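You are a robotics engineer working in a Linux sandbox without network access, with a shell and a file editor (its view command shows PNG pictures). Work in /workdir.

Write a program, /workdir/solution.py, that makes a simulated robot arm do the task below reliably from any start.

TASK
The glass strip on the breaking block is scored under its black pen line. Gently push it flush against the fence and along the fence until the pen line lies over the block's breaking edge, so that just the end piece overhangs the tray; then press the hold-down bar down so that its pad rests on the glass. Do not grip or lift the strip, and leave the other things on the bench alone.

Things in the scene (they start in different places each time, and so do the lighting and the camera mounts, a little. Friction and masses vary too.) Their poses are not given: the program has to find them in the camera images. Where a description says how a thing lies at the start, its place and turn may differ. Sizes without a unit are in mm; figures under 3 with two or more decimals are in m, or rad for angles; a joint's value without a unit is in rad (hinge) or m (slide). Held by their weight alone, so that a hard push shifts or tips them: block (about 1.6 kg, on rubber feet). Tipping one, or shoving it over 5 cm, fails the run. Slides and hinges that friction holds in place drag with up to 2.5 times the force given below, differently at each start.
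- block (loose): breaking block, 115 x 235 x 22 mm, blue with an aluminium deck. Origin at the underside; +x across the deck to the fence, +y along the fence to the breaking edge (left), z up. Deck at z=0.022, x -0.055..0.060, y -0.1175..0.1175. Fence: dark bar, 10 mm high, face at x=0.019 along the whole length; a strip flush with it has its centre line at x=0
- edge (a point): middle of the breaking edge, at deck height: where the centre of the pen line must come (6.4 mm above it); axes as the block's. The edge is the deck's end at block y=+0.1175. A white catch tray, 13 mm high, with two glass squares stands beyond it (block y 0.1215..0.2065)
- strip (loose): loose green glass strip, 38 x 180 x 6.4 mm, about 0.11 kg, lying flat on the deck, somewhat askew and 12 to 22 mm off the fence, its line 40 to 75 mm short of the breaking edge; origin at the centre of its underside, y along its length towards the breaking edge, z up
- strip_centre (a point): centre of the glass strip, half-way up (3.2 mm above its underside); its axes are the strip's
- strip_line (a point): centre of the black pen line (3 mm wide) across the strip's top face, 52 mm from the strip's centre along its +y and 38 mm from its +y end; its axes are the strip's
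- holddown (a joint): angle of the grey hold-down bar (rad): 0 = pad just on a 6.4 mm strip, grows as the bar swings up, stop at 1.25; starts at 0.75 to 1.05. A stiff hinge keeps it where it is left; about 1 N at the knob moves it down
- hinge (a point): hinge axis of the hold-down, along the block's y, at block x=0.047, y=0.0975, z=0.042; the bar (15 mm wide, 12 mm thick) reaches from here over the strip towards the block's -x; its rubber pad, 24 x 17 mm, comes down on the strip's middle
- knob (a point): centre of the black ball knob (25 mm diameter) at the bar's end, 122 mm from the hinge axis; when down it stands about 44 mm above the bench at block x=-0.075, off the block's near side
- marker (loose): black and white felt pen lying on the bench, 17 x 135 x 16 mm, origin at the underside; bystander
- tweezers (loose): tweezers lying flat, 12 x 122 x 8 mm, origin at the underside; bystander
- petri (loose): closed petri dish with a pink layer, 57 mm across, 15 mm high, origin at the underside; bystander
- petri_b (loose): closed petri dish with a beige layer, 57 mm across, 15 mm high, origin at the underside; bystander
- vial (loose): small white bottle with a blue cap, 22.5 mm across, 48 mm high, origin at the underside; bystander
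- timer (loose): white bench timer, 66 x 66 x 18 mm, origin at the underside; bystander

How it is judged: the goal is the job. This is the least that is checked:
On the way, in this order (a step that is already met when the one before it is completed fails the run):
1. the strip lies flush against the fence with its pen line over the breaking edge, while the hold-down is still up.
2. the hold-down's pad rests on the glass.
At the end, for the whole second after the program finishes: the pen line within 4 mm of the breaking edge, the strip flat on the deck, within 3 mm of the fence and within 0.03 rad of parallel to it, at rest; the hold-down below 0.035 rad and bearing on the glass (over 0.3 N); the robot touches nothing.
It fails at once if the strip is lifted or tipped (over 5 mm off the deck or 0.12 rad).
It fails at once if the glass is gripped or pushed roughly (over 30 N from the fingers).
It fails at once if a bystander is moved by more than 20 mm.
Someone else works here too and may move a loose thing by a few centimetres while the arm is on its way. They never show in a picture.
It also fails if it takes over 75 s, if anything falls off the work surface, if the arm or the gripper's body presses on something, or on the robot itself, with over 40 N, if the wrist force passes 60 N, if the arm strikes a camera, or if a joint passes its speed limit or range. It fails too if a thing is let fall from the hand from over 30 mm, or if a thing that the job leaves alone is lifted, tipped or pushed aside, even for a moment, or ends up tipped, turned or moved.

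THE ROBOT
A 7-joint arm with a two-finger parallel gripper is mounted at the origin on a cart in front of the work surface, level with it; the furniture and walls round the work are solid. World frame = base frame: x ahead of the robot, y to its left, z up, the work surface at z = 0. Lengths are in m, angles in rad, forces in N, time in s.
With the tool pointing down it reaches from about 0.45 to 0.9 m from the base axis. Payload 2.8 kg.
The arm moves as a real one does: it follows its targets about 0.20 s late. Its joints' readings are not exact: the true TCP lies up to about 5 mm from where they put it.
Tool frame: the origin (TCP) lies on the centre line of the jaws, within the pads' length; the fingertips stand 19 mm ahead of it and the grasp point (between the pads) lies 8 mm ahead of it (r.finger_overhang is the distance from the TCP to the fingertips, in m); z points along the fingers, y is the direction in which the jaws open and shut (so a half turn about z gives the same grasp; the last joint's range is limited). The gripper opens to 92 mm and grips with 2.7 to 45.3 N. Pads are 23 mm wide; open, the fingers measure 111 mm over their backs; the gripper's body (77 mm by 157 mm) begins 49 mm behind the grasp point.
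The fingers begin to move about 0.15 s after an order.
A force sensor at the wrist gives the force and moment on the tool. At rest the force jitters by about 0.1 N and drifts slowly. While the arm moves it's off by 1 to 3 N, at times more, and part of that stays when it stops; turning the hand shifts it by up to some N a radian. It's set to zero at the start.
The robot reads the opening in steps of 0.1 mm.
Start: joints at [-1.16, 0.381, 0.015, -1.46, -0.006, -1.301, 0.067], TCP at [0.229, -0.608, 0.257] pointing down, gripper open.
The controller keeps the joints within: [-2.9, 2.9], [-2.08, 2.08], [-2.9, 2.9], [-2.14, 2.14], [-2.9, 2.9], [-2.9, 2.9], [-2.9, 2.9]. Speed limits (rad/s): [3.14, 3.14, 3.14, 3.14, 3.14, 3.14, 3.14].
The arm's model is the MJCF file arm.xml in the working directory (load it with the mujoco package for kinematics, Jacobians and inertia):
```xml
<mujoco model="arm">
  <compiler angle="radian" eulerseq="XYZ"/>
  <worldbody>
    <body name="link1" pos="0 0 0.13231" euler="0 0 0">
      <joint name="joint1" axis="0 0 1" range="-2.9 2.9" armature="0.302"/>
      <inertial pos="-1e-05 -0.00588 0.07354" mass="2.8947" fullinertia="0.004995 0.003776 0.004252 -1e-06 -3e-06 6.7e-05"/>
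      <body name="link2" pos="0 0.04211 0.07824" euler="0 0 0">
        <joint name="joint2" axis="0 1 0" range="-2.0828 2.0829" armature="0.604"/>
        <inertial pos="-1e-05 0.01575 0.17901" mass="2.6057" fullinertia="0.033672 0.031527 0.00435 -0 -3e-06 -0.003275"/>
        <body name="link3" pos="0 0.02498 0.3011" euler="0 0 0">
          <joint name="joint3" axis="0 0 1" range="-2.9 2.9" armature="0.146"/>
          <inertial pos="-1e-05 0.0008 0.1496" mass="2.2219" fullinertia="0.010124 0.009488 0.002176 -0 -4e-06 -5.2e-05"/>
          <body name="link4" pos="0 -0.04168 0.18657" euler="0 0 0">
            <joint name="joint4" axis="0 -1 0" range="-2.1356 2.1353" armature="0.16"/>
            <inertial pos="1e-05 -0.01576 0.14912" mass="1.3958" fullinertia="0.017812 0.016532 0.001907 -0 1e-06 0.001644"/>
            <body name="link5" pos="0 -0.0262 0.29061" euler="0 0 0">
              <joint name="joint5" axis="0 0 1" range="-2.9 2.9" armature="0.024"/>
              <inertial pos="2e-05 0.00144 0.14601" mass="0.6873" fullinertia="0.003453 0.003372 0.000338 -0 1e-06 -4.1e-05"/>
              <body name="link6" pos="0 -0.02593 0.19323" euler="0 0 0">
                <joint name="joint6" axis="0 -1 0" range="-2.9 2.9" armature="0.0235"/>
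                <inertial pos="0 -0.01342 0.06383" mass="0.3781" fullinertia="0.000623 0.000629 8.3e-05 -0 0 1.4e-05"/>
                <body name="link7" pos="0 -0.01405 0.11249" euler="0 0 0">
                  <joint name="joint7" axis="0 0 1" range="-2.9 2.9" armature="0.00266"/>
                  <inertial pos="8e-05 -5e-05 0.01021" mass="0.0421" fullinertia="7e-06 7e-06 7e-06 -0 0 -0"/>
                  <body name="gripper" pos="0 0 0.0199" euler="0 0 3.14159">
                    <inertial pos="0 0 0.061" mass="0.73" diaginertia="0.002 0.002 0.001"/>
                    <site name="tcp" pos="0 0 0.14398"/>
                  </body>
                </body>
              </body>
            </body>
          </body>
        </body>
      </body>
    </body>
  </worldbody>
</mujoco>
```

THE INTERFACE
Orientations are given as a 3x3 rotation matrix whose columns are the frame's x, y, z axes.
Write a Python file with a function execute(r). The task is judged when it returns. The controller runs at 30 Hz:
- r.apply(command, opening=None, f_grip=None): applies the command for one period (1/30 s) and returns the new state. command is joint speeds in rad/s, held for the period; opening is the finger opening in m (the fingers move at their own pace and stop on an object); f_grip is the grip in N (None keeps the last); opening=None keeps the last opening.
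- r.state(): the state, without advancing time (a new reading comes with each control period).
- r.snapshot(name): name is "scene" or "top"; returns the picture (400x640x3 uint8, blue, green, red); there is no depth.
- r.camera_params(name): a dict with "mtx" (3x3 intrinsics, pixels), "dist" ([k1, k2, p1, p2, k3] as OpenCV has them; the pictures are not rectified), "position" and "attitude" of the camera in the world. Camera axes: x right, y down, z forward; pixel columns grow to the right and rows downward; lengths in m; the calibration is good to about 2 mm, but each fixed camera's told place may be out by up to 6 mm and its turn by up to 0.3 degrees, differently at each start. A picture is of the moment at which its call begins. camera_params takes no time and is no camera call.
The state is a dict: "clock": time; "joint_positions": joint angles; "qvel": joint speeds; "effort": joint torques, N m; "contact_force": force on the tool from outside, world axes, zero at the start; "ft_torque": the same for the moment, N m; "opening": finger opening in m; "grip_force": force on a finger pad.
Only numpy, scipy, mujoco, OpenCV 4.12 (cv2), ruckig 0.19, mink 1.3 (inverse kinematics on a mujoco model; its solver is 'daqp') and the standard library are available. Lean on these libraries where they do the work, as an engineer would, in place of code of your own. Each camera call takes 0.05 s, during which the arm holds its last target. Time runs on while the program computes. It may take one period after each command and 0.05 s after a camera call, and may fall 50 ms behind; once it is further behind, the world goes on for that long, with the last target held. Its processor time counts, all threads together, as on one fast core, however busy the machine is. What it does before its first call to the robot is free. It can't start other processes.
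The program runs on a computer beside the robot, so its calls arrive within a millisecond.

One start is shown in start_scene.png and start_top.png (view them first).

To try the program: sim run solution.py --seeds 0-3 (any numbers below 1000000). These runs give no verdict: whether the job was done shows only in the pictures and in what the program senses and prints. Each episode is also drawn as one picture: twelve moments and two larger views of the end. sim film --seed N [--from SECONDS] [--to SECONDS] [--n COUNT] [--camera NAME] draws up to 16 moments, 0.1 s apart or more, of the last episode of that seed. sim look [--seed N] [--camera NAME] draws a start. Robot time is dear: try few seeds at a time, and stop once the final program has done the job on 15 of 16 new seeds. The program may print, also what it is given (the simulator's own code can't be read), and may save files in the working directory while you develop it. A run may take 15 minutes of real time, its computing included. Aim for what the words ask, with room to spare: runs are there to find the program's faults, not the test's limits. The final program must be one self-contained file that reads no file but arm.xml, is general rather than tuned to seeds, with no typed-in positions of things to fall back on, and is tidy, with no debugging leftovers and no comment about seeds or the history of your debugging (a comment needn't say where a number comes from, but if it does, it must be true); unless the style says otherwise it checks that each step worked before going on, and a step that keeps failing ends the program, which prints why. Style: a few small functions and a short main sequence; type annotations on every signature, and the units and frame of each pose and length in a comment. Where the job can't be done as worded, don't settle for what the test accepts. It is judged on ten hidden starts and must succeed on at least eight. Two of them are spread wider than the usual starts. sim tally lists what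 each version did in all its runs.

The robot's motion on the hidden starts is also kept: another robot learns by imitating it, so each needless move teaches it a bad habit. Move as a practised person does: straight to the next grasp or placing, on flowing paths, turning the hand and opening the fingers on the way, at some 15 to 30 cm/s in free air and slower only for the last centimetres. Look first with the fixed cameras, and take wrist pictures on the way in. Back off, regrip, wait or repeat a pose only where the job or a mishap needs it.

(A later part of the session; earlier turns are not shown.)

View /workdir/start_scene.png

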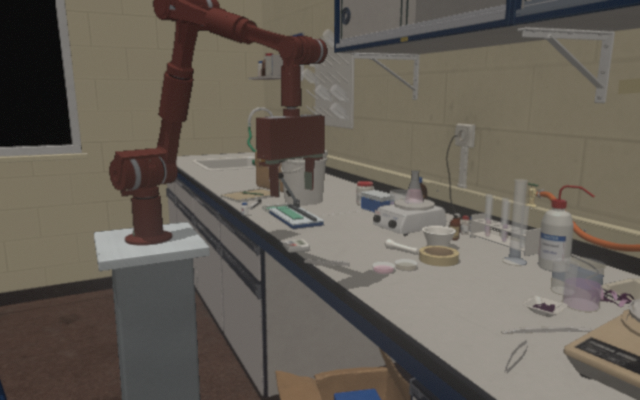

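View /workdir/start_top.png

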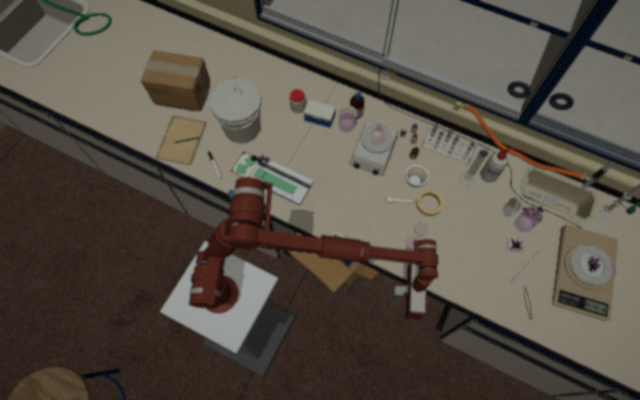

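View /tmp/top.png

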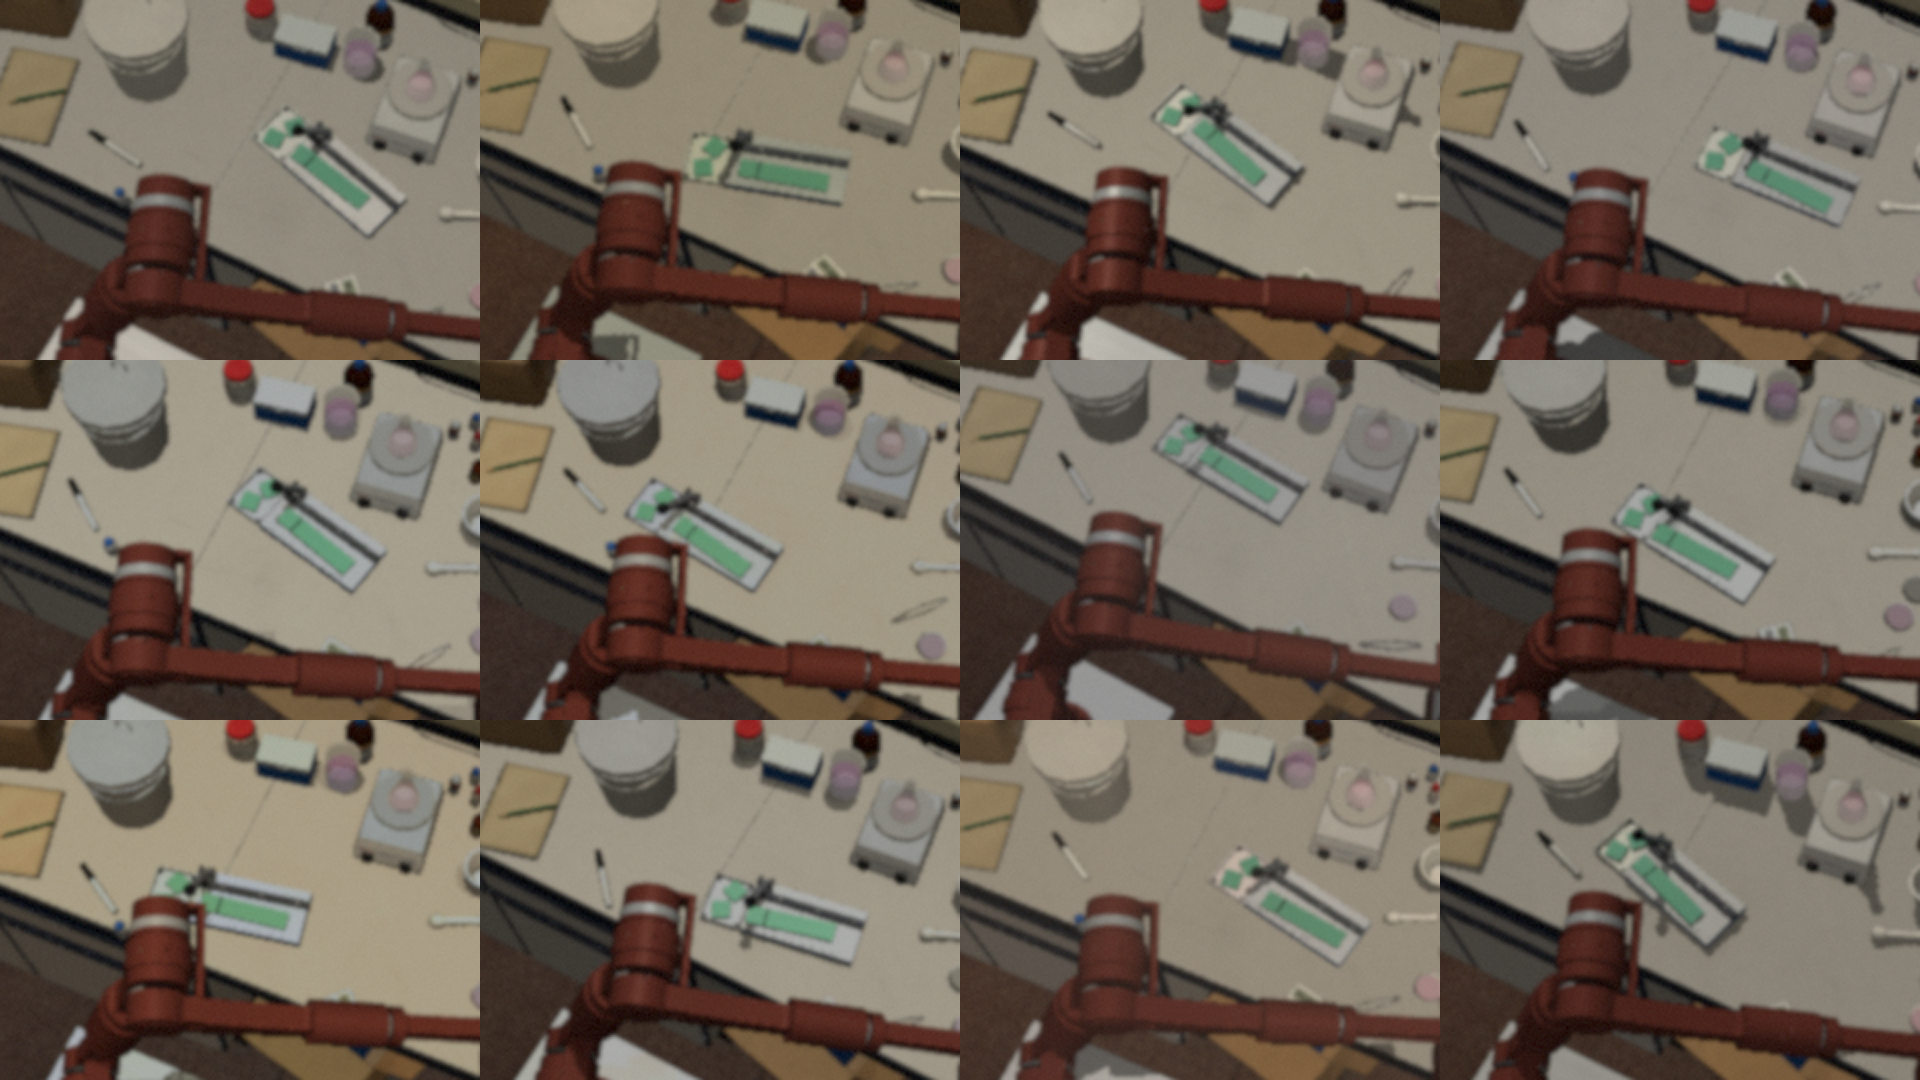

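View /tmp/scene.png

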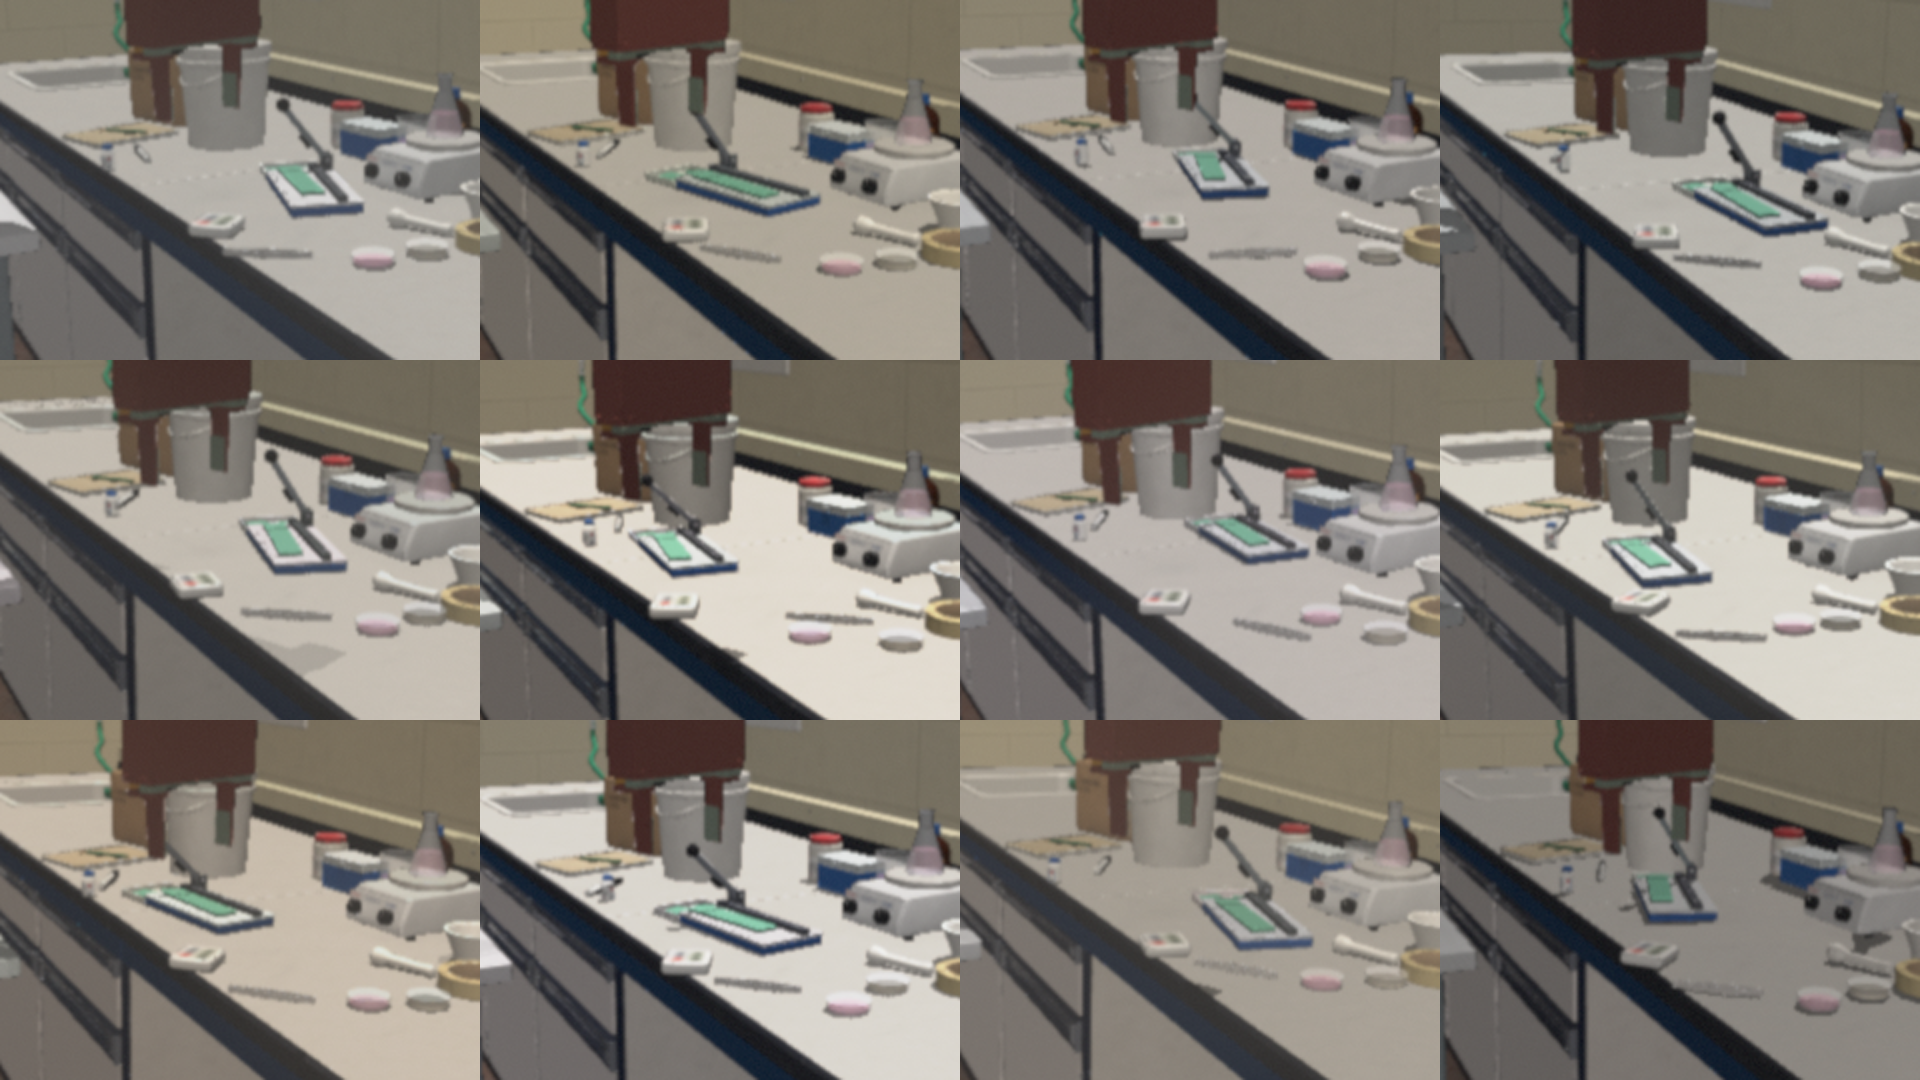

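```bash
cd /workdir; cat > probe0.py <<'E'
import numpy as np, pickle, time, os
def execute(r):
    d={}
    for c in ('top','scene'):
        d[c]=(r.camera_params(c), r.snapshot(c), r.snapshot(c))
    d['s']=r.state()
    n=len([f for f in os.listdir('data') if f.startswith('p0_')])
    pickle.dump(d,open(f'data/p0_{time.time_ns()}.pkl','wb'))
    np.set_printoptions(precision=4,suppress=True)
    for c in ('top','scene'): print(d[c][0])
    print(d['s'], r.finger_overhang, [a for a in dir(r) if a[0]!='_'])
E
time sim run probe0.py --seeds 0-1; ls data pics
```

```text
seed 0: ran (1.5 s)
  peaks (forces smoothed over 0.04 s; joint_speed as a share of its limit): {'wrist_N': 0.01, 'joint_speed': 0.0}
  printed:
    {'mtx': array([[484.8512,   0.    , 326.0926],
           [  0.    , 484.8512, 191.9758],
           [  0.    ,   0.    ,   1.    ]]), 'dist': array([0.0109, 0.    , 0.    , 0.    , 0.    ]), 'position': array([-0.1722, -0.502 ,  1.7751]), 'attitude': array([[ 0.4432, -0.8126,  0.3785],
           [-0.8964, -0.4027,  0.1851],
           [ 0.0021, -0.4213, -0.9069]])}
    {'mtx': array([[502.1695,   0.    , 317.406 ],
           [  0.    , 502.1695, 199.1381],
           [  0.    ,   0.    ,   1.    ]]), 'dist': array([0.0561, 0.    , 0.    , 0.    , 0.    ]), 'position': array([-0.1682, -1.6114,  0.4246]), 'attitude': array([[ 0.9022, -0.111 ,  0.4168],
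           [-0.4302, -0.1617,  0.8881],
           [-0.0312, -0.9806, -0.1937]])}
    {'clock': 0.2, 'joint_positions': array([-1.1609,  0.3837,  0.0177, -1.4599, -0.0059, -1.3009,  0.068 ]), 'qvel': array([-0.0002,  0.0003, -0.0001,  0.0011,  0.0001,  0.0003,  0.0001]), 'effort': array([  0.0013, -21.0154,  -1.0881,  11.9815,  -0.8261,  -0.2093,
             0.0227]), 'contact_force': array([-0.2327, -0.0513, -0.2348]), 'ft_torque': array([-0.0042, -0.0007,  0.0097]), 'grip_force': 0.0, 'opening': 0.091612} 0.019 ['IKError', 'apply', 'camera_params', 'finger_overhang', 'snapshot', 'state']
seed 1: ran (1.5 s)
  peaks (forces smoothed over 0.04 s; joint_speed as a share of its limit): {'wrist_N': 0.01, 'joint_speed': 0.0}
  printed:
    {'mtx': array([[484.8512,   0.    , 326.0926],
           [  0.    , 484.8512, 191.9758],
           [  0.    ,   0.    ,   1.    ]]), 'dist': array([0.0109, 0.    , 0.    , 0.    , 0.    ]), 'position': array([-0.1724, -0.5127,  1.7706]), 'attitude': array([[ 0.43  , -0.8269,  0.3625],
           [-0.9028, -0.3886,  0.1844],
           [-0.0116, -0.4065, -0.9136]])}
    {'mtx': array([[502.1695,   0.    , 317.406 ],
           [  0.    , 502.1695, 199.1381],
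           [  0.    ,   0.    ,   1.    ]]), 'dist': array([0.0561, 0.    , 0.    , 0.    , 0.    ]), 'position': array([-0.152 , -1.593 ,  0.4272]), 'attitude': array([[ 0.9018, -0.0877,  0.4231],
           [-0.4321, -0.1778,  0.8841],
           [-0.0023, -0.9801, -0.1983]])}
    {'clock': 0.2, 'joint_positions': array([-1.1609,  0.3837,  0.0177, -1.4599, -0.0059, -1.3009,  0.068 ]), 'qvel': array([ 0.0001, -0.0005,  0.0001,  0.0004,  0.0003, -0.0003,  0.0001]), 'effort': array([ -0.0105, -21.0207,  -1.0914,  12.0172,  -0.8334,  -0.2694,
             0.0507]), 'contact_force': array([-0.0834, -0.0744, -0.158 ]), 'ft_torque': array([-0.0005, -0.0138,  0.0159]), 'grip_force': 0.0, 'opening': 0.091612} 0.019 ['IKError', 'apply', 'camera_params', 'finger_overhang', 'snapshot', 'state']
2 run
data:
look_0_scene.png
look_0_top.png
look_10_scene.png
look_10_top.png
look_11_scene.png
look_11_top.png
look_1_scene.png
look_1_top.png
look_2_scene.png
look_2_top.png
look_3_scene.png
look_3_top.png
look_4_scene.png
look_4_top.png
look_5_scene.png
look_5_top.png
look_6_scene.png
look_6_top.png
look_7_scene.png
look_7_top.png
look_8_scene.png
look_8_top.png
look_9_scene.png
look_9_top.png
p0_1799218086112757017.pkl
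p0_1799218086296635635.pkl

pics:
look_1.png
look_10.png
look_11.png
look_12.png
look_13.png
look_14.png
look_15.png
look_16.png
look_17.png
look_18.png
look_19.png
look_2.png
look_20.png
look_21.png
look_22.png
look_23.png
look_24.png
look_25.png
look_26.png
look_3.png
look_4.png
look_5.png
look_6.png
look_7.png
look_8.png
look_9.png

real	0m5.033s
user	0m0.031s
sys	0m0.022s
```

```bash
cd /workdir; sed -i '/print/d' probe0.py; sim run probe0.py --seeds 2-11 | grep seed; rm data/look_*; i=0; for f in $(ls data/p0_*|sort); do mv $f data/s$i.pkl; i=$((i+1)); done
cat > /tmp/rect.py <<'E'
import pickle,cv2,numpy as np
def proj(c,P):
    p=(P-c['position'])@c['attitude']; x=p[...,:2]/p[...,2:]; r2=(x**2).sum(-1,keepdims=True)
    return x*(1+c['dist'][0]*r2)*c['mtx'][0,0]+c['mtx'][:2,2]
X,Y=np.meshgrid(np.arange(1.1,0.2,-.001),np.arange(0.9,-0.9,-.001),indexing='ij')
d=pickle.load(open('data/s0.pkl','rb'))
c,a,b=d['top']; print((a.astype(float)-b).std()/2**.5)
uv=proj(c,np.stack([X,Y,0*X+.022],-1)).astype('f4')
im=cv2.remap(a,uv[...,0],uv[...,1],cv2.INTER_CUBIC)
for x in np.arange(.3,1.1,.1): cv2.putText(im,f'{x:.1f}',(0,int((1.1-x)*1000)),0,.6,(0,255,255))
for y in np.arange(-.8,.9,.1): cv2.putText(im,f'|{y:.1f}',(int((.9-y)*1000),20),0,.6,(0,255,255))
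cv2.imwrite('/tmp/z.png',im)
E
python /tmp/rect.py
```

View /tmp/z.png

```text
seed 2: ran (1.5 s)
seed 3: ran (1.5 s)
seed 4: ran (1.5 s)
seed 5: ran (1.5 s)
seed 6: ran (1.5 s)
seed 7: ran (1.5 s)
seed 8: ran (1.5 s)
seed 9: ran (1.5 s)
seed 10: ran (1.5 s)
seed 11: ran (1.5 s)
1.4471351698047554
```

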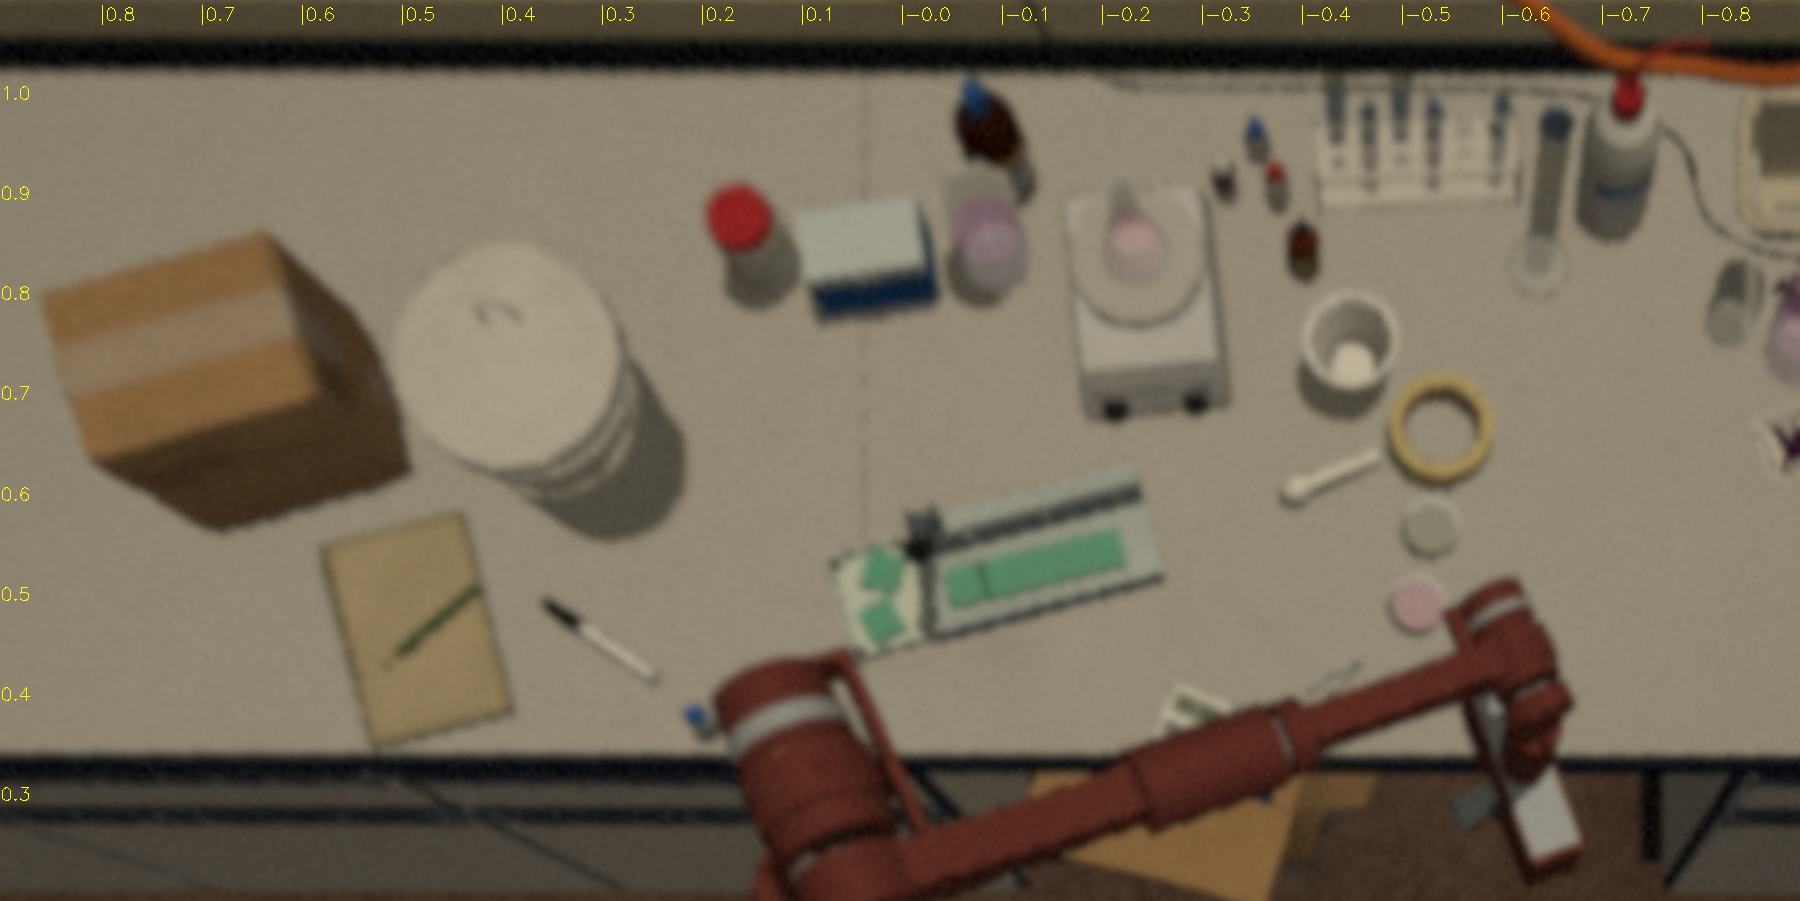

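```bash
cd /workdir; sim film --seed 0 --n 1; sim look --seed 0 --camera foo;  sim run probe0.py --seeds 0 --film; rm data/p0_*
```

```text
picture: /workdir/pics/part_0_0.png
seed 0: ran (1.5 s)
  peaks (forces smoothed over 0.04 s; joint_speed as a share of its limit): {'wrist_N': 0.01, 'joint_speed': 0.0}
1 run
refused: cameras: scene, top
```

View /workdir/pics/part_0_0.png

```bash
cd /workdir; ls -lt pics | head -5
```

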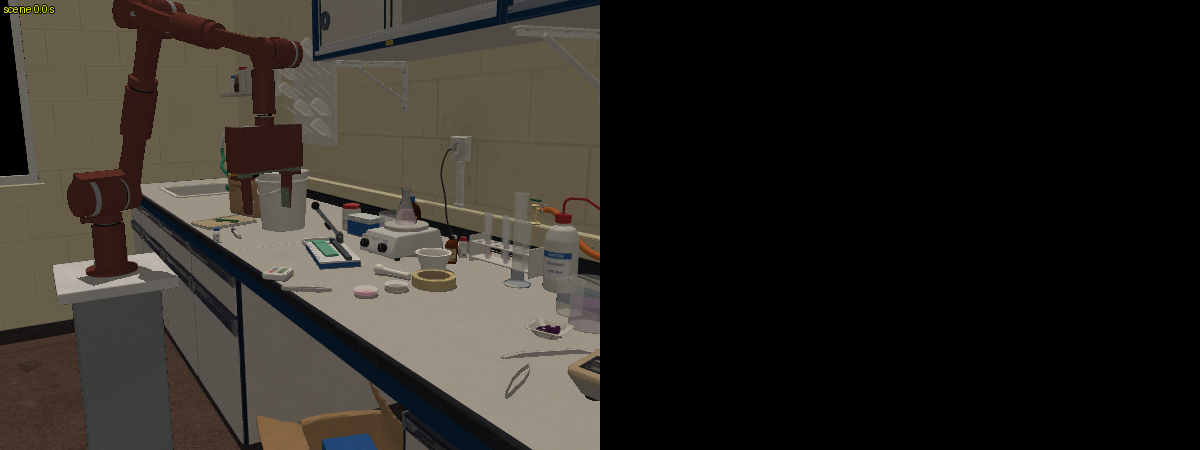

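```text
total 8916
-rw-r--r-- 1 agent agent 242411 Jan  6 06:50 part_0_0.png
-rw-r--r-- 1 agent agent 301870 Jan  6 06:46 look_26.png
-rw-r--r-- 1 agent agent 373584 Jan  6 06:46 look_25.png
-rw-r--r-- 1 agent agent 299387 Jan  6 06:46 look_24.png
```

```bash
cd /workdir; cat > v0.py <<'E'
import pickle,cv2,numpy as np,time
from scipy.optimize import least_squares
def proj(c,P):
    p=(P-c['position'])@c['attitude']; x=p[...,:2]/p[...,2:]; r2=(x**2).sum(-1,keepdims=True)
    return x*(1+c['dist'][0]*r2)*c['mtx'][0,0]+c['mtx'][:2,2]
def rz(a): return np.array([[np.cos(a),-np.sin(a),0],[np.sin(a),np.cos(a),0],[0,0,1]])
def green(im):
    f=im.astype('f4')+1
    return (f[...,1]-np.maximum(f[...,0],f[...,2]))/f[...,1]
def find(c,im):
    X,Y=np.meshgrid(np.arange(.3,.95,.003),np.arange(-.55,.55,.003),indexing='ij')
    uv=proj(c,np.stack([X,Y,0*X+.028],-1)).astype('f4')
    g=np.clip(cv2.remap(green(im),uv[...,0],uv[...,1],1)/.2,0,1)
    u,v=np.mgrid[-36:37,-36:37]*.003; best=(-1,)
    for a in np.arange(-.9,.9,.03):
        x=abs(u*np.cos(a)+v*np.sin(a)); y=abs(-u*np.sin(a)+v*np.cos(a))
        i=(x<.019)&(y<.09); o=(x<.03)&(y<.1)&~i
        s=cv2.filter2D(g,-1,(i/i.sum()-o/o.sum()).astype('f4')); k=np.unravel_index(s.argmax(),s.shape)
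        best=max(best,(s[k],X[k],Y[k],a))
    return best
SS=6
FACES=[(0,1,3,2),(4,6,7,5),(0,4,5,1),(2,3,7,6),(0,2,6,4),(1,5,7,3)]
N=np.array([[-1,0,0],[1,0,0],[0,-1,0],[0,1,0],[0,0,-1],[0,0,1.]])
def box(c,R,p,xs,ys,zs,labs):
    V=np.array([(x,y,z) for x in xs for y in ys for z in zs])@R.T+p
    uv=proj(c,V); out=[]
    for f,n,k in zip(FACES,N@R.T,(0,0,1,1,2,2)):
        if n@(c['position']-V[f[0]])>0: out.append((labs[k],uv[list(f)]))
    return out
def ry(a): return np.array([[np.cos(a),0,np.sin(a)],[0,1,0],[-np.sin(a),0,np.cos(a)]])
G=dict(fw=.031,fy=.1175,z0=.002,z1=.020,tx0=-.055,tx1=.05,sig=1.0,hx0=.037,hx1=.057,hy=.015,hz=.052)
def scene(c,p,G=G):
    R=rz(p[3]);o=np.array([p[0],p[1],p[2]]); P=[]
    P+=box(c,R,o,(G['tx0'],G['tx1']),(.1215,.2065),(0,.013),(15,15,15))
    P+=box(c,R,o,(-.055,.06),(-.1175,.1175),(G['z0'],G['z1']),(1,2,3))
    P+=box(c,R,o,(-.055,.06),(-.1175,.1175),(G['z1'],.022),(13,13,3))
    P+=box(c,R,o,(.019,G['fw']),(-G['fy'],G['fy']),(.022,.032),(4,4,5))
    Rs=R@rz(p[6]); os_=o+R@[p[4],p[5],.022]
    P+=box(c,Rs,os_,(-.019,.019),(-.09,.09),(0,.0064),(6,6,7))
    P+=box(c,Rs,os_,(-.019,.019),(.0505,.0535),(.0064,.0064),(8,8,8))
    P+=box(c,R,o,(G['hx0'],G['hx1']),(.0975-G['hy'],.0975+G['hy']),(.022,G['hz']),(9,9,10))
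    h=o+R@[.047,.0975,.042]; Rb=R@ry(p[7])
    P+=box(c,Rb,h,(-.055,-.039),(-.012,.012),(-.0136,-.006),(12,12,12))
    P+=box(c,Rb,h,(-.115,0),(-.0075,.0075),(-.006,.006),(11,11,14))
    k=h+Rb@[-.122,0,.002]; a=np.arange(12)*np.pi/6
    P.append((12,proj(c,k+.0127*np.c_[np.cos(a),np.sin(a),0*a]@c['attitude'].T)))
    return P
def labels(P,roi):
    x,y,w,h=roi; L=np.zeros((h*SS,w*SS),'u1')
    for l,uv in P: cv2.fillConvexPoly(L,np.round((((uv-(x,y))+.5)*SS-.5)*16).astype('i4'),int(l),8,4)
    return L
def soft(I,sig): return cv2.GaussianBlur(cv2.resize(I,None,fx=1/SS,fy=1/SS,interpolation=cv2.INTER_AREA).astype('f4'),(0,0),sig)
class View:
    def __init__(s,c,im,p):
        s.c=c; uv=np.vstack([u for l,u in scene(c,p)]); a=uv.min(0).astype(int)-8;b=uv.max(0).astype(int)+8
        s.roi=(*a,*(b-a)); s.im=im[a[1]:b[1],a[0]:b[0]].astype('f4'); s.w=np.ones(s.im.shape[:2],'f4')
    def colours(s,p,G=G):
        L=labels(scene(s.c,p,G),s.roi)
        A=np.stack([soft(cv2.compare(L,k,0),G['sig'])/255 for k in range(16)],-1)
        s.mask=(cv2.dilate(((A[...,0]+A[...,15])<.5).astype('u1'),np.ones((7,7)))>0)&((A[...,15]<.5)|(A[...,12]+A[...,11]+A[...,14]>.2))&~((s.im[...,2]>1.4*s.im[...,1]))
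        B=A[s.mask]; w=s.w[s.mask][:,None]
        s.col=np.linalg.solve(B.T@(B*w)+.02*np.eye(16),B.T@(s.im[s.mask]*w)+.02*s.im.mean()).clip(0,255)
        s.lut=np.zeros((1,256,3),'u1'); s.lut[0,:16]=s.col.round()
        e=np.linalg.norm(A@s.col-s.im,axis=-1); s.w=1/(1+(e/12)**2)
    def render(s,p,G=G):
        L=labels(scene(s.c,p,G),s.roi); return soft(cv2.LUT(cv2.merge([L]*3),s.lut),G['sig'])
    def res(s,p,G=G): return ((s.render(p,G)-s.im)*np.sqrt(s.w)[...,None])[s.mask].ravel()
STEP=np.array([.001,.001,.001,.01,.001,.001,.012,.015])
def fit(vs,p,idx,n=12,G=G):
    p=p.copy()
    for it in range(n):
        for v in vs: v.colours(p,G)
        f=lambda p:np.concatenate([v.res(p,G) for v in vs])
        r=f(p); J=np.stack([(f(p+STEP*np.eye(8)[i])-f(p-STEP*np.eye(8)[i]))/2 for i in idx],1)
        d=np.linalg.solve(J.T@J+np.eye(len(idx)),-J.T@r); p[idx]+=np.clip(1.3*d,-4,4)*STEP[idx]
    return p,r.std()
if __name__=='__main__':
    np.set_printoptions(precision=4,suppress=True,linewidth=150); rows=[];out=[]
    for i in range(12):
        d=pickle.load(open(f'data/s{i}.pkl','rb')); c,im,_=d['top']
        s,x,y,a=find(c,im); o=np.array([x,y,0])-rz(a)@[-.017,.008,0]
        p=np.array([*o,a,-.017,.008,0,.9]); v=View(c,im,p)
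        p,e=fit([v],p,[0,1,3,4,5,6,7],30)
        v2=View(*d['scene'][:2],p); p2,e2=fit([v2],p,[0,2],15);p2,e2=fit([v2],p2,[0,2,3,7],10)
        print(i,round(s,2),p,round(e,1),(p2-p)[[0,2,3,7]],round(e2,1)); out.append((p,p2))
        rows.append(np.hstack([cv2.resize(cv2.copyMakeBorder(z,0,100,0,130,0)[:85,:115],None,fx=4,fy=4,interpolation=0) for z in (v.im,v.render(p),v2.im,v2.render(p2))]))
    pickle.dump(out,open('data/fits.pkl','wb'))
    cv2.imwrite('/tmp/z.png',np.vstack(rows[:5])*1.3)
E
time python v0.py
```

View /tmp/z.png

```text
0 0.76 [ 0.5512 -0.1347  0.      0.2659 -0.0206  0.0061 -0.0211  0.88  ] 2.9 [ 0.0109 -0.001  -0.0129  0.0399] 4.3
1 0.77 [ 0.597  -0.1932  0.     -0.2968 -0.0158  0.0227  0.0452  0.9064] 3.0 [-0.0012  0.0051  0.0032  0.0095] 4.1
2 0.68 [ 0.5892 -0.2254  0.      0.0491 -0.0236  0.0063 -0.0769  0.9475] 2.7 [-0.005  -0.002  -0.0044  0.0002] 4.2
3 0.73 [ 0.5842 -0.0626  0.     -0.2494 -0.0174  0.0164 -0.1038  0.842 ] 3.3 [-0.0111  0.0021  0.0053 -0.0076] 4.5
4 0.71 [ 0.5017 -0.0168  0.     -0.1344 -0.0235  0.0039 -0.091   0.7517] 3.1 [-0.0023 -0.0021  0.0092  0.0002] 5.1
5 0.77 [ 0.5829 -0.1793  0.     -0.2579 -0.0178  0.0041 -0.0698  0.9939] 2.8 [-0.0008  0.0004  0.0095  0.0137] 4.0
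6 0.67 [ 0.5329 -0.1732  0.      0.158  -0.0147  0.0231  0.0913  0.7526] 3.4 [-0.0131  0.0073 -0.0112  0.0126] 4.7
7 0.77 [ 0.4998 -0.0477  0.      0.1706 -0.0152  0.0055 -0.0297  0.958 ] 3.3 [ 0.0035 -0.0015  0.0025 -0.0118] 4.6
8 0.6 [ 0.6467 -0.0415  0.     -0.073  -0.0123  0.013  -0.0353  0.9468] 2.9 [-0.0037  0.0043 -0.0058 -0.0075] 4.2
9 0.71 [ 0.4953 -0.0999  0.     -0.1616 -0.0203  0.0218  0.057   0.9829] 2.9 [-0.0022 -0.0025 -0.0098 -0.0028] 4.8
10 0.73 [ 0.5189 -0.0166  0.     -0.2818 -0.0203  0.0231 -0.0864  1.0476] 4.0 [ 0.0036 -0.0062 -0.001   0.0095] 4.2
11 0.81 [ 0.5595 -0.238   0.     -0.2178 -0.0194 -0.0052  0.0725  0.5402] 2.6 [ 0.0051  0.0045 -0.0011 -0.0737] 4.1
[ WARN:0@25.214] global loadsave.cpp:1063 imwrite_ Unsupported depth image for selected encoder is fallbacked to CV_8U.

real	0m25.590s
user	0m27.803s
sys	0m3.295s
```

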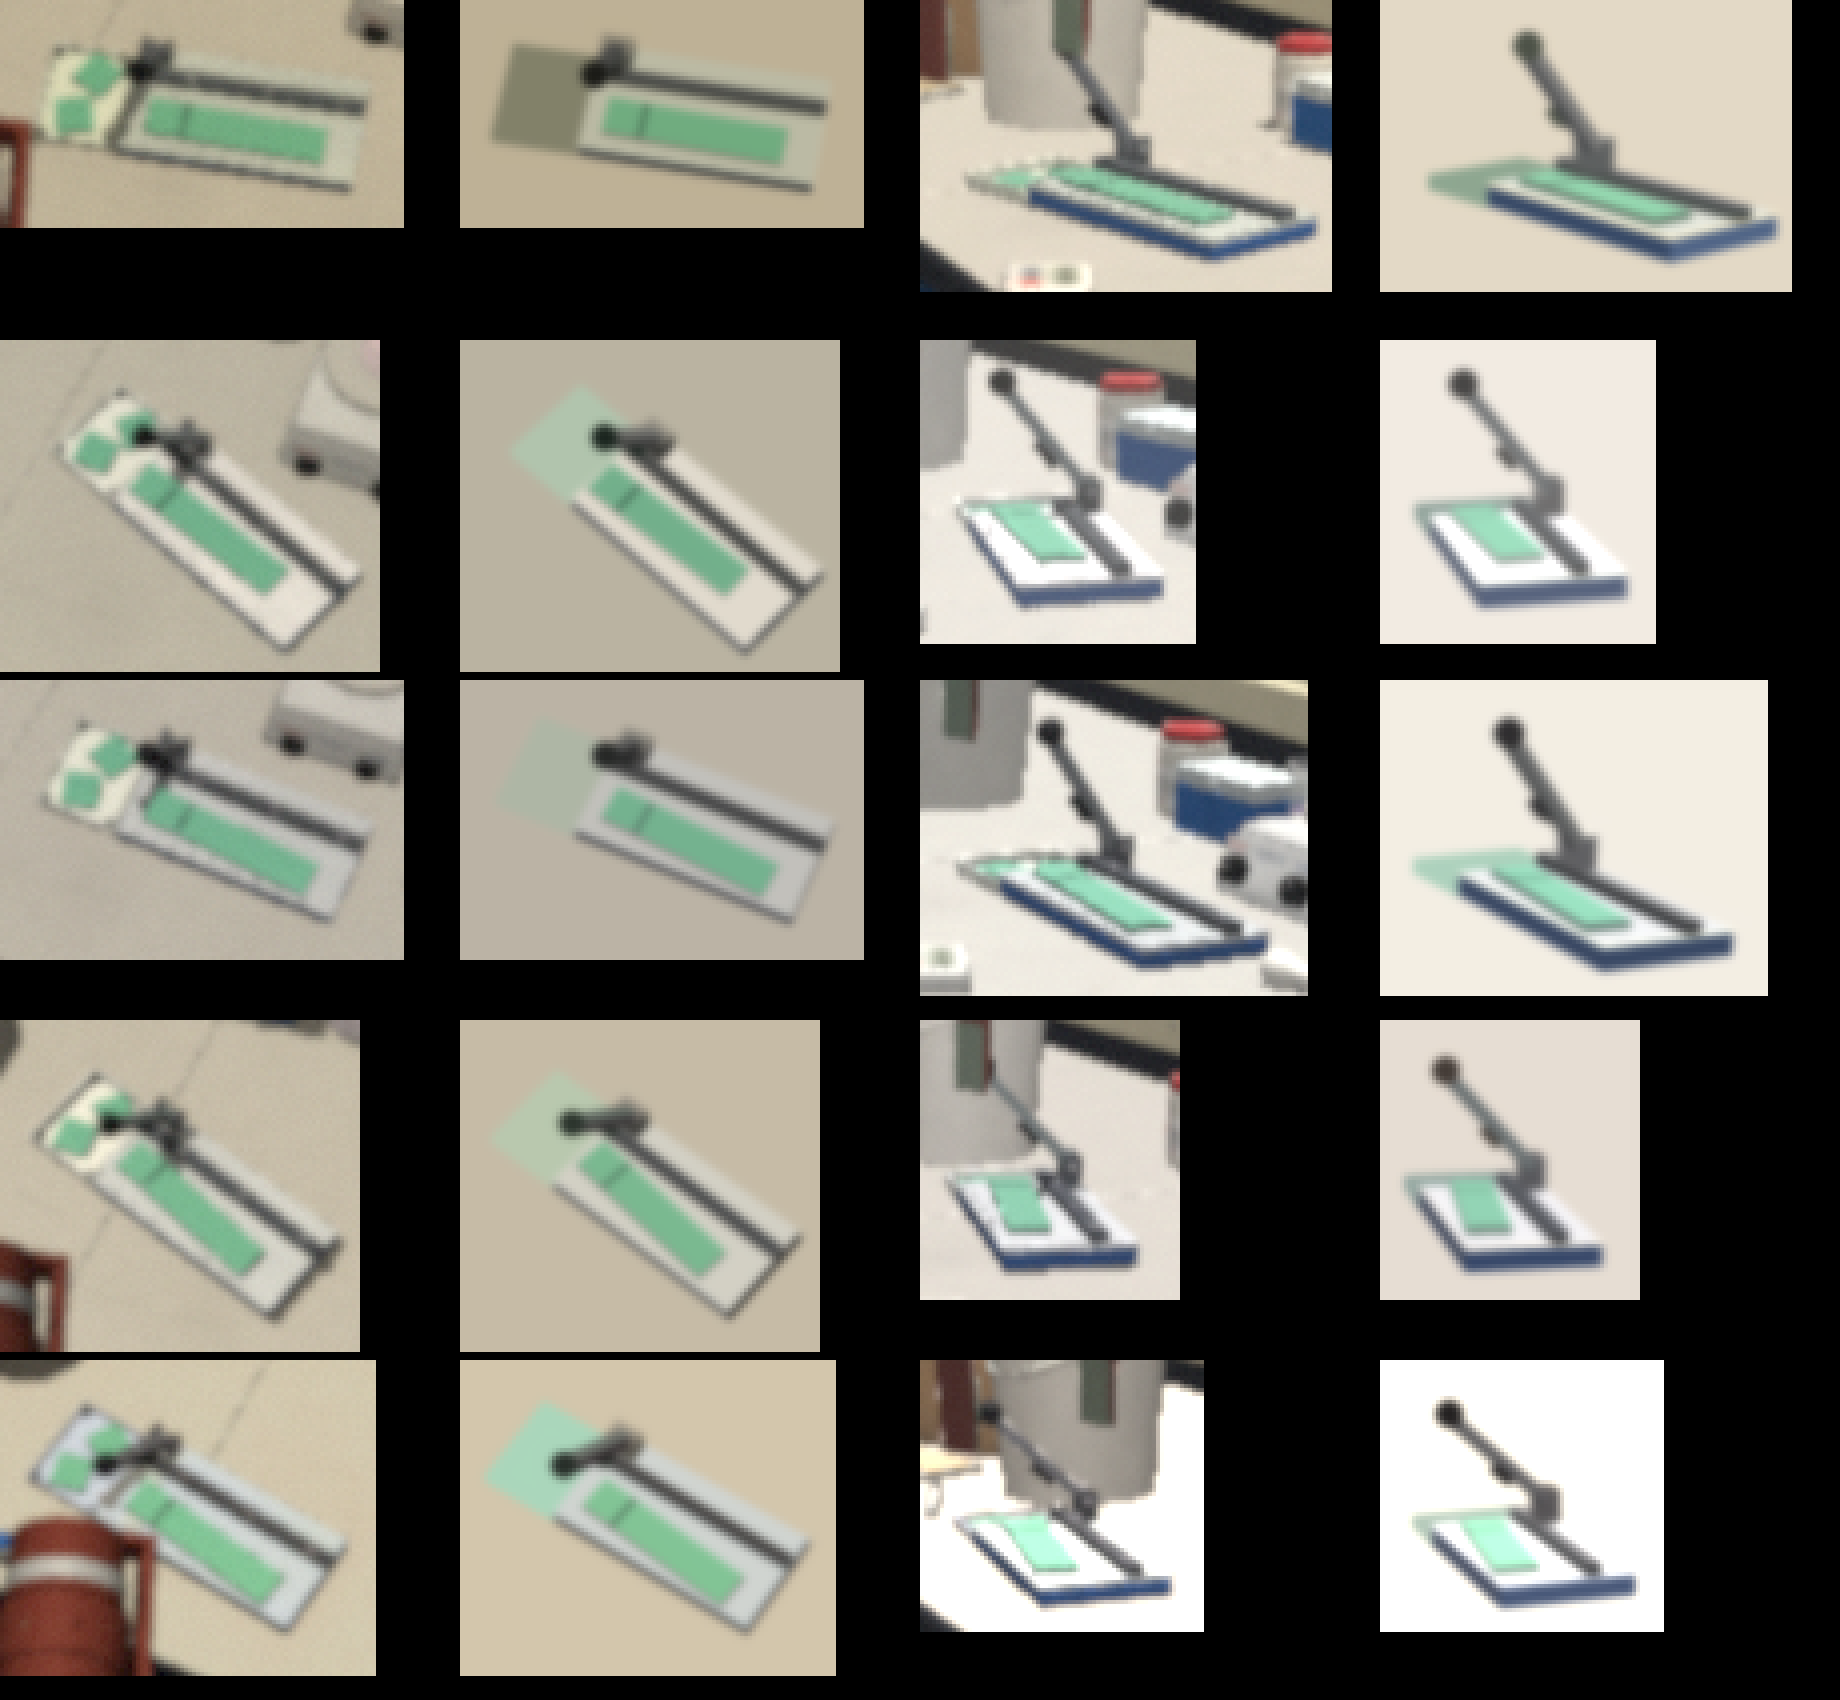

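```bash
cd /workdir; cat > /tmp/shape.py <<'E'
import sys; sys.path.insert(0,'.')
from v0 import *
np.set_printoptions(precision=4,suppress=True,linewidth=150)
F=pickle.load(open('data/fits.pkl','rb')); V=[]
for i in range(11):
    d=pickle.load(open(f'data/s{i}.pkl','rb'))
    V.append([View(*d['top'][:2],F[i][0]),F[i][0],[0,1,3,4,5,6,7]]);V.append([View(*d['scene'][:2],F[i][1]),F[i][1],[0,2,3,7]])
keys=['fw','fy','z0','z1','sig','hx0','hx1','hy','hz']; st={k:.001 for k in keys}; st['sig']=.05
for it in range(8):
    for v in V: v[1],e=fit([v[0]],v[1],v[2],2)
    f=lambda G:np.concatenate([v[0].res(v[1],G) for v in V]); r=f(G)
    J=np.stack([(f({**G,k:G[k]+st[k]})-f({**G,k:G[k]-st[k]}))/2 for k in keys],1)
    d=np.linalg.lstsq(J,-r,rcond=None)[0]
    for k,x in zip(keys,d): G[k]+=1.5*x*st[k]
    print(r.std(),{k:round(float(G[k]),4) for k in keys})
# average rectified picture
X,Y=np.meshgrid(np.arange(.09,-.09,-.0003),np.arange(.23,-.15,-.0003),indexing='ij'); acc=0
for i in range(11):
    d=pickle.load(open(f'data/s{i}.pkl','rb')); p=V[2*i][1]
    uv=proj(d['top'][0],np.stack([X,Y,0*X+.022],-1)@rz(p[3]).T+p[:3]).astype('f4')
    acc=acc+cv2.remap(d['top'][1],uv[...,0],uv[...,1],2)/11*1.3
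cv2.imwrite('/tmp/z.png',acc.clip(0,255).astype('u1'))
E
python /tmp/shape.py
cat > probe1.py <<'E'
import numpy as np, pickle, time, mujoco, mink, sys
from ruckig import Ruckig, InputParameter, OutputParameter, Result, Synchronization
exec(open('v0.py').read().split("if __name__")[0])
DT=1/30
def execute(r):
    m=mujoco.MjModel.from_xml_path('arm.xml'); s=r.state(); cfg=mink.Configuration(m,s['joint_positions']); meas=mink.Configuration(m)
    cams={c:r.camera_params(c) for c in('top','scene')}
    log=[];pics=[]
    def snap(tag):
        for c in cams:
            s=r.state(); pics.append((tag,c,s,r.snapshot(c)))
    snap('start'); c=cams['top']; im=pics[0][3]
    _,x,y,a=find(c,im); o=np.array([x,y,0])-rz(a)@[-.017,.008,0]
    p=np.array([*o,a,-.017,.008,0,.9]); p,e=fit([View(c,im,p)],p,[0,1,3,4,5,6,7],12); print(p,r.state()['clock'])
    T=cfg.get_transform_frame_to_world('tcp','site'); R0=T.rotation().as_matrix(); print(R0)
    sgn=np.sign(R0[0,1]); D=np.array([[0,sgn,0],[sgn,0,0],[0,0,-1.]])
    yaw0=np.arctan2(sgn*R0[1,1],sgn*R0[0,1])
    task=mink.FrameTask('tcp','site',1.,.3); post=mink.PostureTask(m,[0,0,.02,0,0,0,0]); post.set_target(np.zeros(7))
    otg=Ruckig(4,DT); i=InputParameter(4); out=OutputParameter(4)
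    i.current_position=[*T.translation(),yaw0]; i.max_acceleration=[.8,.8,.8,3]; i.max_jerk=[6,6,6,20]; i.synchronization=Synchronization.Phase
    def step():
        otg.update(i,out); out.pass_to_input(i); x=np.array(out.new_position)
        task.set_target(mink.SE3.from_rotation_and_translation(mink.SO3.from_matrix(rz(x[3])@D),x[:3]))
        q0=cfg.q
        for k in range(2): cfg.integrate_inplace(mink.solve_ik(cfg,[task,post],DT,'daqp',1e-6),DT)
        s=r.apply((cfg.q-q0)/DT,0.,10.); meas.update(s['joint_positions'])
        log.append((s,cfg.q,x,meas.get_transform_frame_to_world('tcp','site').translation())); return s
    def go(b,v,wait=0,fmax=99,every=0):
        i.target_position=[*(p[:3]+rz(p[3])@b+[0,0,.019]),p[3]]; i.max_velocity=[v,v,v,1.]; f0=r.state()['contact_force']; n=0
        while True:
            s=step(); n+=1
            if every and n%every==0: snap('fly')
            if np.linalg.norm(s['contact_force']-f0)>fmax: i.target_position=i.current_position; print('contact',log[-1][2:],s['clock']); break
            if np.allclose(i.current_position,i.target_position,atol=1e-6): break
        for k in range(wait): step()
    go([-.06,0,.10],.25,0,every=25); snap('a')
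    go([-.06,0,.05],.15,15); snap('hover')
    go([-.0,-.08,.05],.15,15); snap('end0')
    go([-.012,-.035,.05],.15,15); snap('end1')
    go([-.11,-.035,.05],.15,15); snap('side')
    go([-.11,-.035,.012],.1,0); go([-.11,-.035,-.008],.015,20,4); snap('touch')
    go([-.11,-.035,.2],.2,0)
    go([-.04,.0975,.2],.2,15); snap('knob')
    pickle.dump((cams,p,log,pics),open(f'data/p1_{int(p[0]*1e4)}.pkl','wb'))
E
sim run probe1.py --seeds 0-2; ls data
```

View /tmp/z.png

```text
4.051958940395945 {'fw': 0.0313, 'fy': 0.1187, 'z0': 0.0021, 'z1': 0.0198, 'sig': 1.0, 'hx0': 0.0371, 'hx1': 0.0548, 'hy': 0.0151, 'hz': 0.0532}
3.8352854753660575 {'fw': 0.0317, 'fy': 0.1187, 'z0': 0.0021, 'z1': 0.0197, 'sig': 0.997, 'hx0': 0.0374, 'hx1': 0.0542, 'hy': 0.0152, 'hz': 0.0536}
3.7451213263042162 {'fw': 0.0319, 'fy': 0.119, 'z0': 0.002, 'z1': 0.0195, 'sig': 0.9942, 'hx0': 0.0377, 'hx1': 0.0538, 'hy': 0.0154, 'hz': 0.0539}
3.7153060091647485 {'fw': 0.0321, 'fy': 0.119, 'z0': 0.002, 'z1': 0.0195, 'sig': 0.9893, 'hx0': 0.0377, 'hx1': 0.0536, 'hy': 0.0153, 'hz': 0.054}
3.6830037616866886 {'fw': 0.0322, 'fy': 0.119, 'z0': 0.002, 'z1': 0.0194, 'sig': 0.9853, 'hx0': 0.0378, 'hx1': 0.0536, 'hy': 0.0153, 'hz': 0.054}
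3.6712399167123997 {'fw': 0.0324, 'fy': 0.1192, 'z0': 0.002, 'z1': 0.0193, 'sig': 0.9811, 'hx0': 0.0378, 'hx1': 0.0534, 'hy': 0.0153, 'hz': 0.0541}
3.663967904471436 {'fw': 0.0325, 'fy': 0.1193, 'z0': 0.002, 'z1': 0.0192, 'sig': 0.9776, 'hx0': 0.0378, 'hx1': 0.0532, 'hy': 0.0154, 'hz': 0.0542}
3.665730885334325 {'fw': 0.0325, 'fy': 0.1193, 'z0': 0.002, 'z1': 0.0191, 'sig': 0.9751, 'hx0': 0.038, 'hx1': 0.0532, 'hy': 0.0154, 'hz': 0.0542}
seed 0: ran (15.38 s, 0.52 s of it while the program computed)
  peaks (forces smoothed over 0.04 s; joint_speed as a share of its limit): {'wrist_N': 20.27, 'joint_speed': 0.3}
  printed:
    [ 0.59824573 -0.18918336  0.         -0.29690557 -0.01577319  0.01878698
      0.04545044  0.91181539] 0.6167
    [[ 3.52090834e-01 -9.35965791e-01 -2.88282558e-04]
     [-9.35961239e-01 -3.52090053e-01  3.02554825e-03]
     [-2.93331109e-03 -7.95446507e-04 -9.99995381e-01]]
    contact (array([ 0.48281894, -0.1904701 ,  0.01582298, -0.29690557]), array([ 0.48291328, -0.1915739 ,  0.02050047])) 10.3833
seed 1: ran (15.82 s, 0.75 s of it while the program computed)
  peaks (forces smoothed over 0.04 s; joint_speed as a share of its limit): {'wrist_N': 23.86, 'joint_speed': 0.2}
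  printed:
    [ 0.55120444 -0.13581158  0.          0.26590811 -0.02027535  0.00714794
     -0.02071159  0.88445699] 0.85
    [[ 3.52098072e-01 -9.35963068e-01 -2.87848450e-04]
     [-9.35958527e-01 -3.52097293e-01  3.02192589e-03]
     [-2.92976169e-03 -7.94600069e-04 -9.99995393e-01]]
    contact (array([ 0.45426797, -0.19848789,  0.01532298,  0.26590811]), array([ 0.45439061, -0.19941051,  0.02035249])) 10.6167
seed 2: ran (16.17 s, 0.67 s of it while the program computed)
  peaks (forces smoothed over 0.04 s; joint_speed as a share of its limit): {'wrist_N': 24.06, 'joint_speed': 0.27}
  printed:
    [ 0.58443323 -0.06250736  0.         -0.24979432 -0.01751724  0.01661053
     -0.10457872  0.84607146] 0.7667
    [[ 3.52105090e-01 -9.35960428e-01 -2.88073225e-04]
     [-9.35955913e-01 -3.52104318e-01  3.01300128e-03]
     [-2.92148179e-03 -7.91269247e-04 -9.99995419e-01]]
    contact (array([ 0.4691951 , -0.06922856,  0.01582298, -0.24979432]), array([ 0.46960442, -0.06988111,  0.02035884])) 11.1667
seed 0 drawn, picture: /workdir/pics/film_16_0.png
seed 1 drawn, picture: /workdir/pics/film_16_1.png
seed 2 drawn, picture: /workdir/pics/film_16_2.png
3 run
fits.pkl
p1_5512.pkl
p1_5844.pkl
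p1_5982.pkl
s0.pkl
s1.pkl
s10.pkl
s11.pkl
s2.pkl
s3.pkl
s4.pkl
s5.pkl
s6.pkl
s7.pkl
s8.pkl
s9.pkl
```

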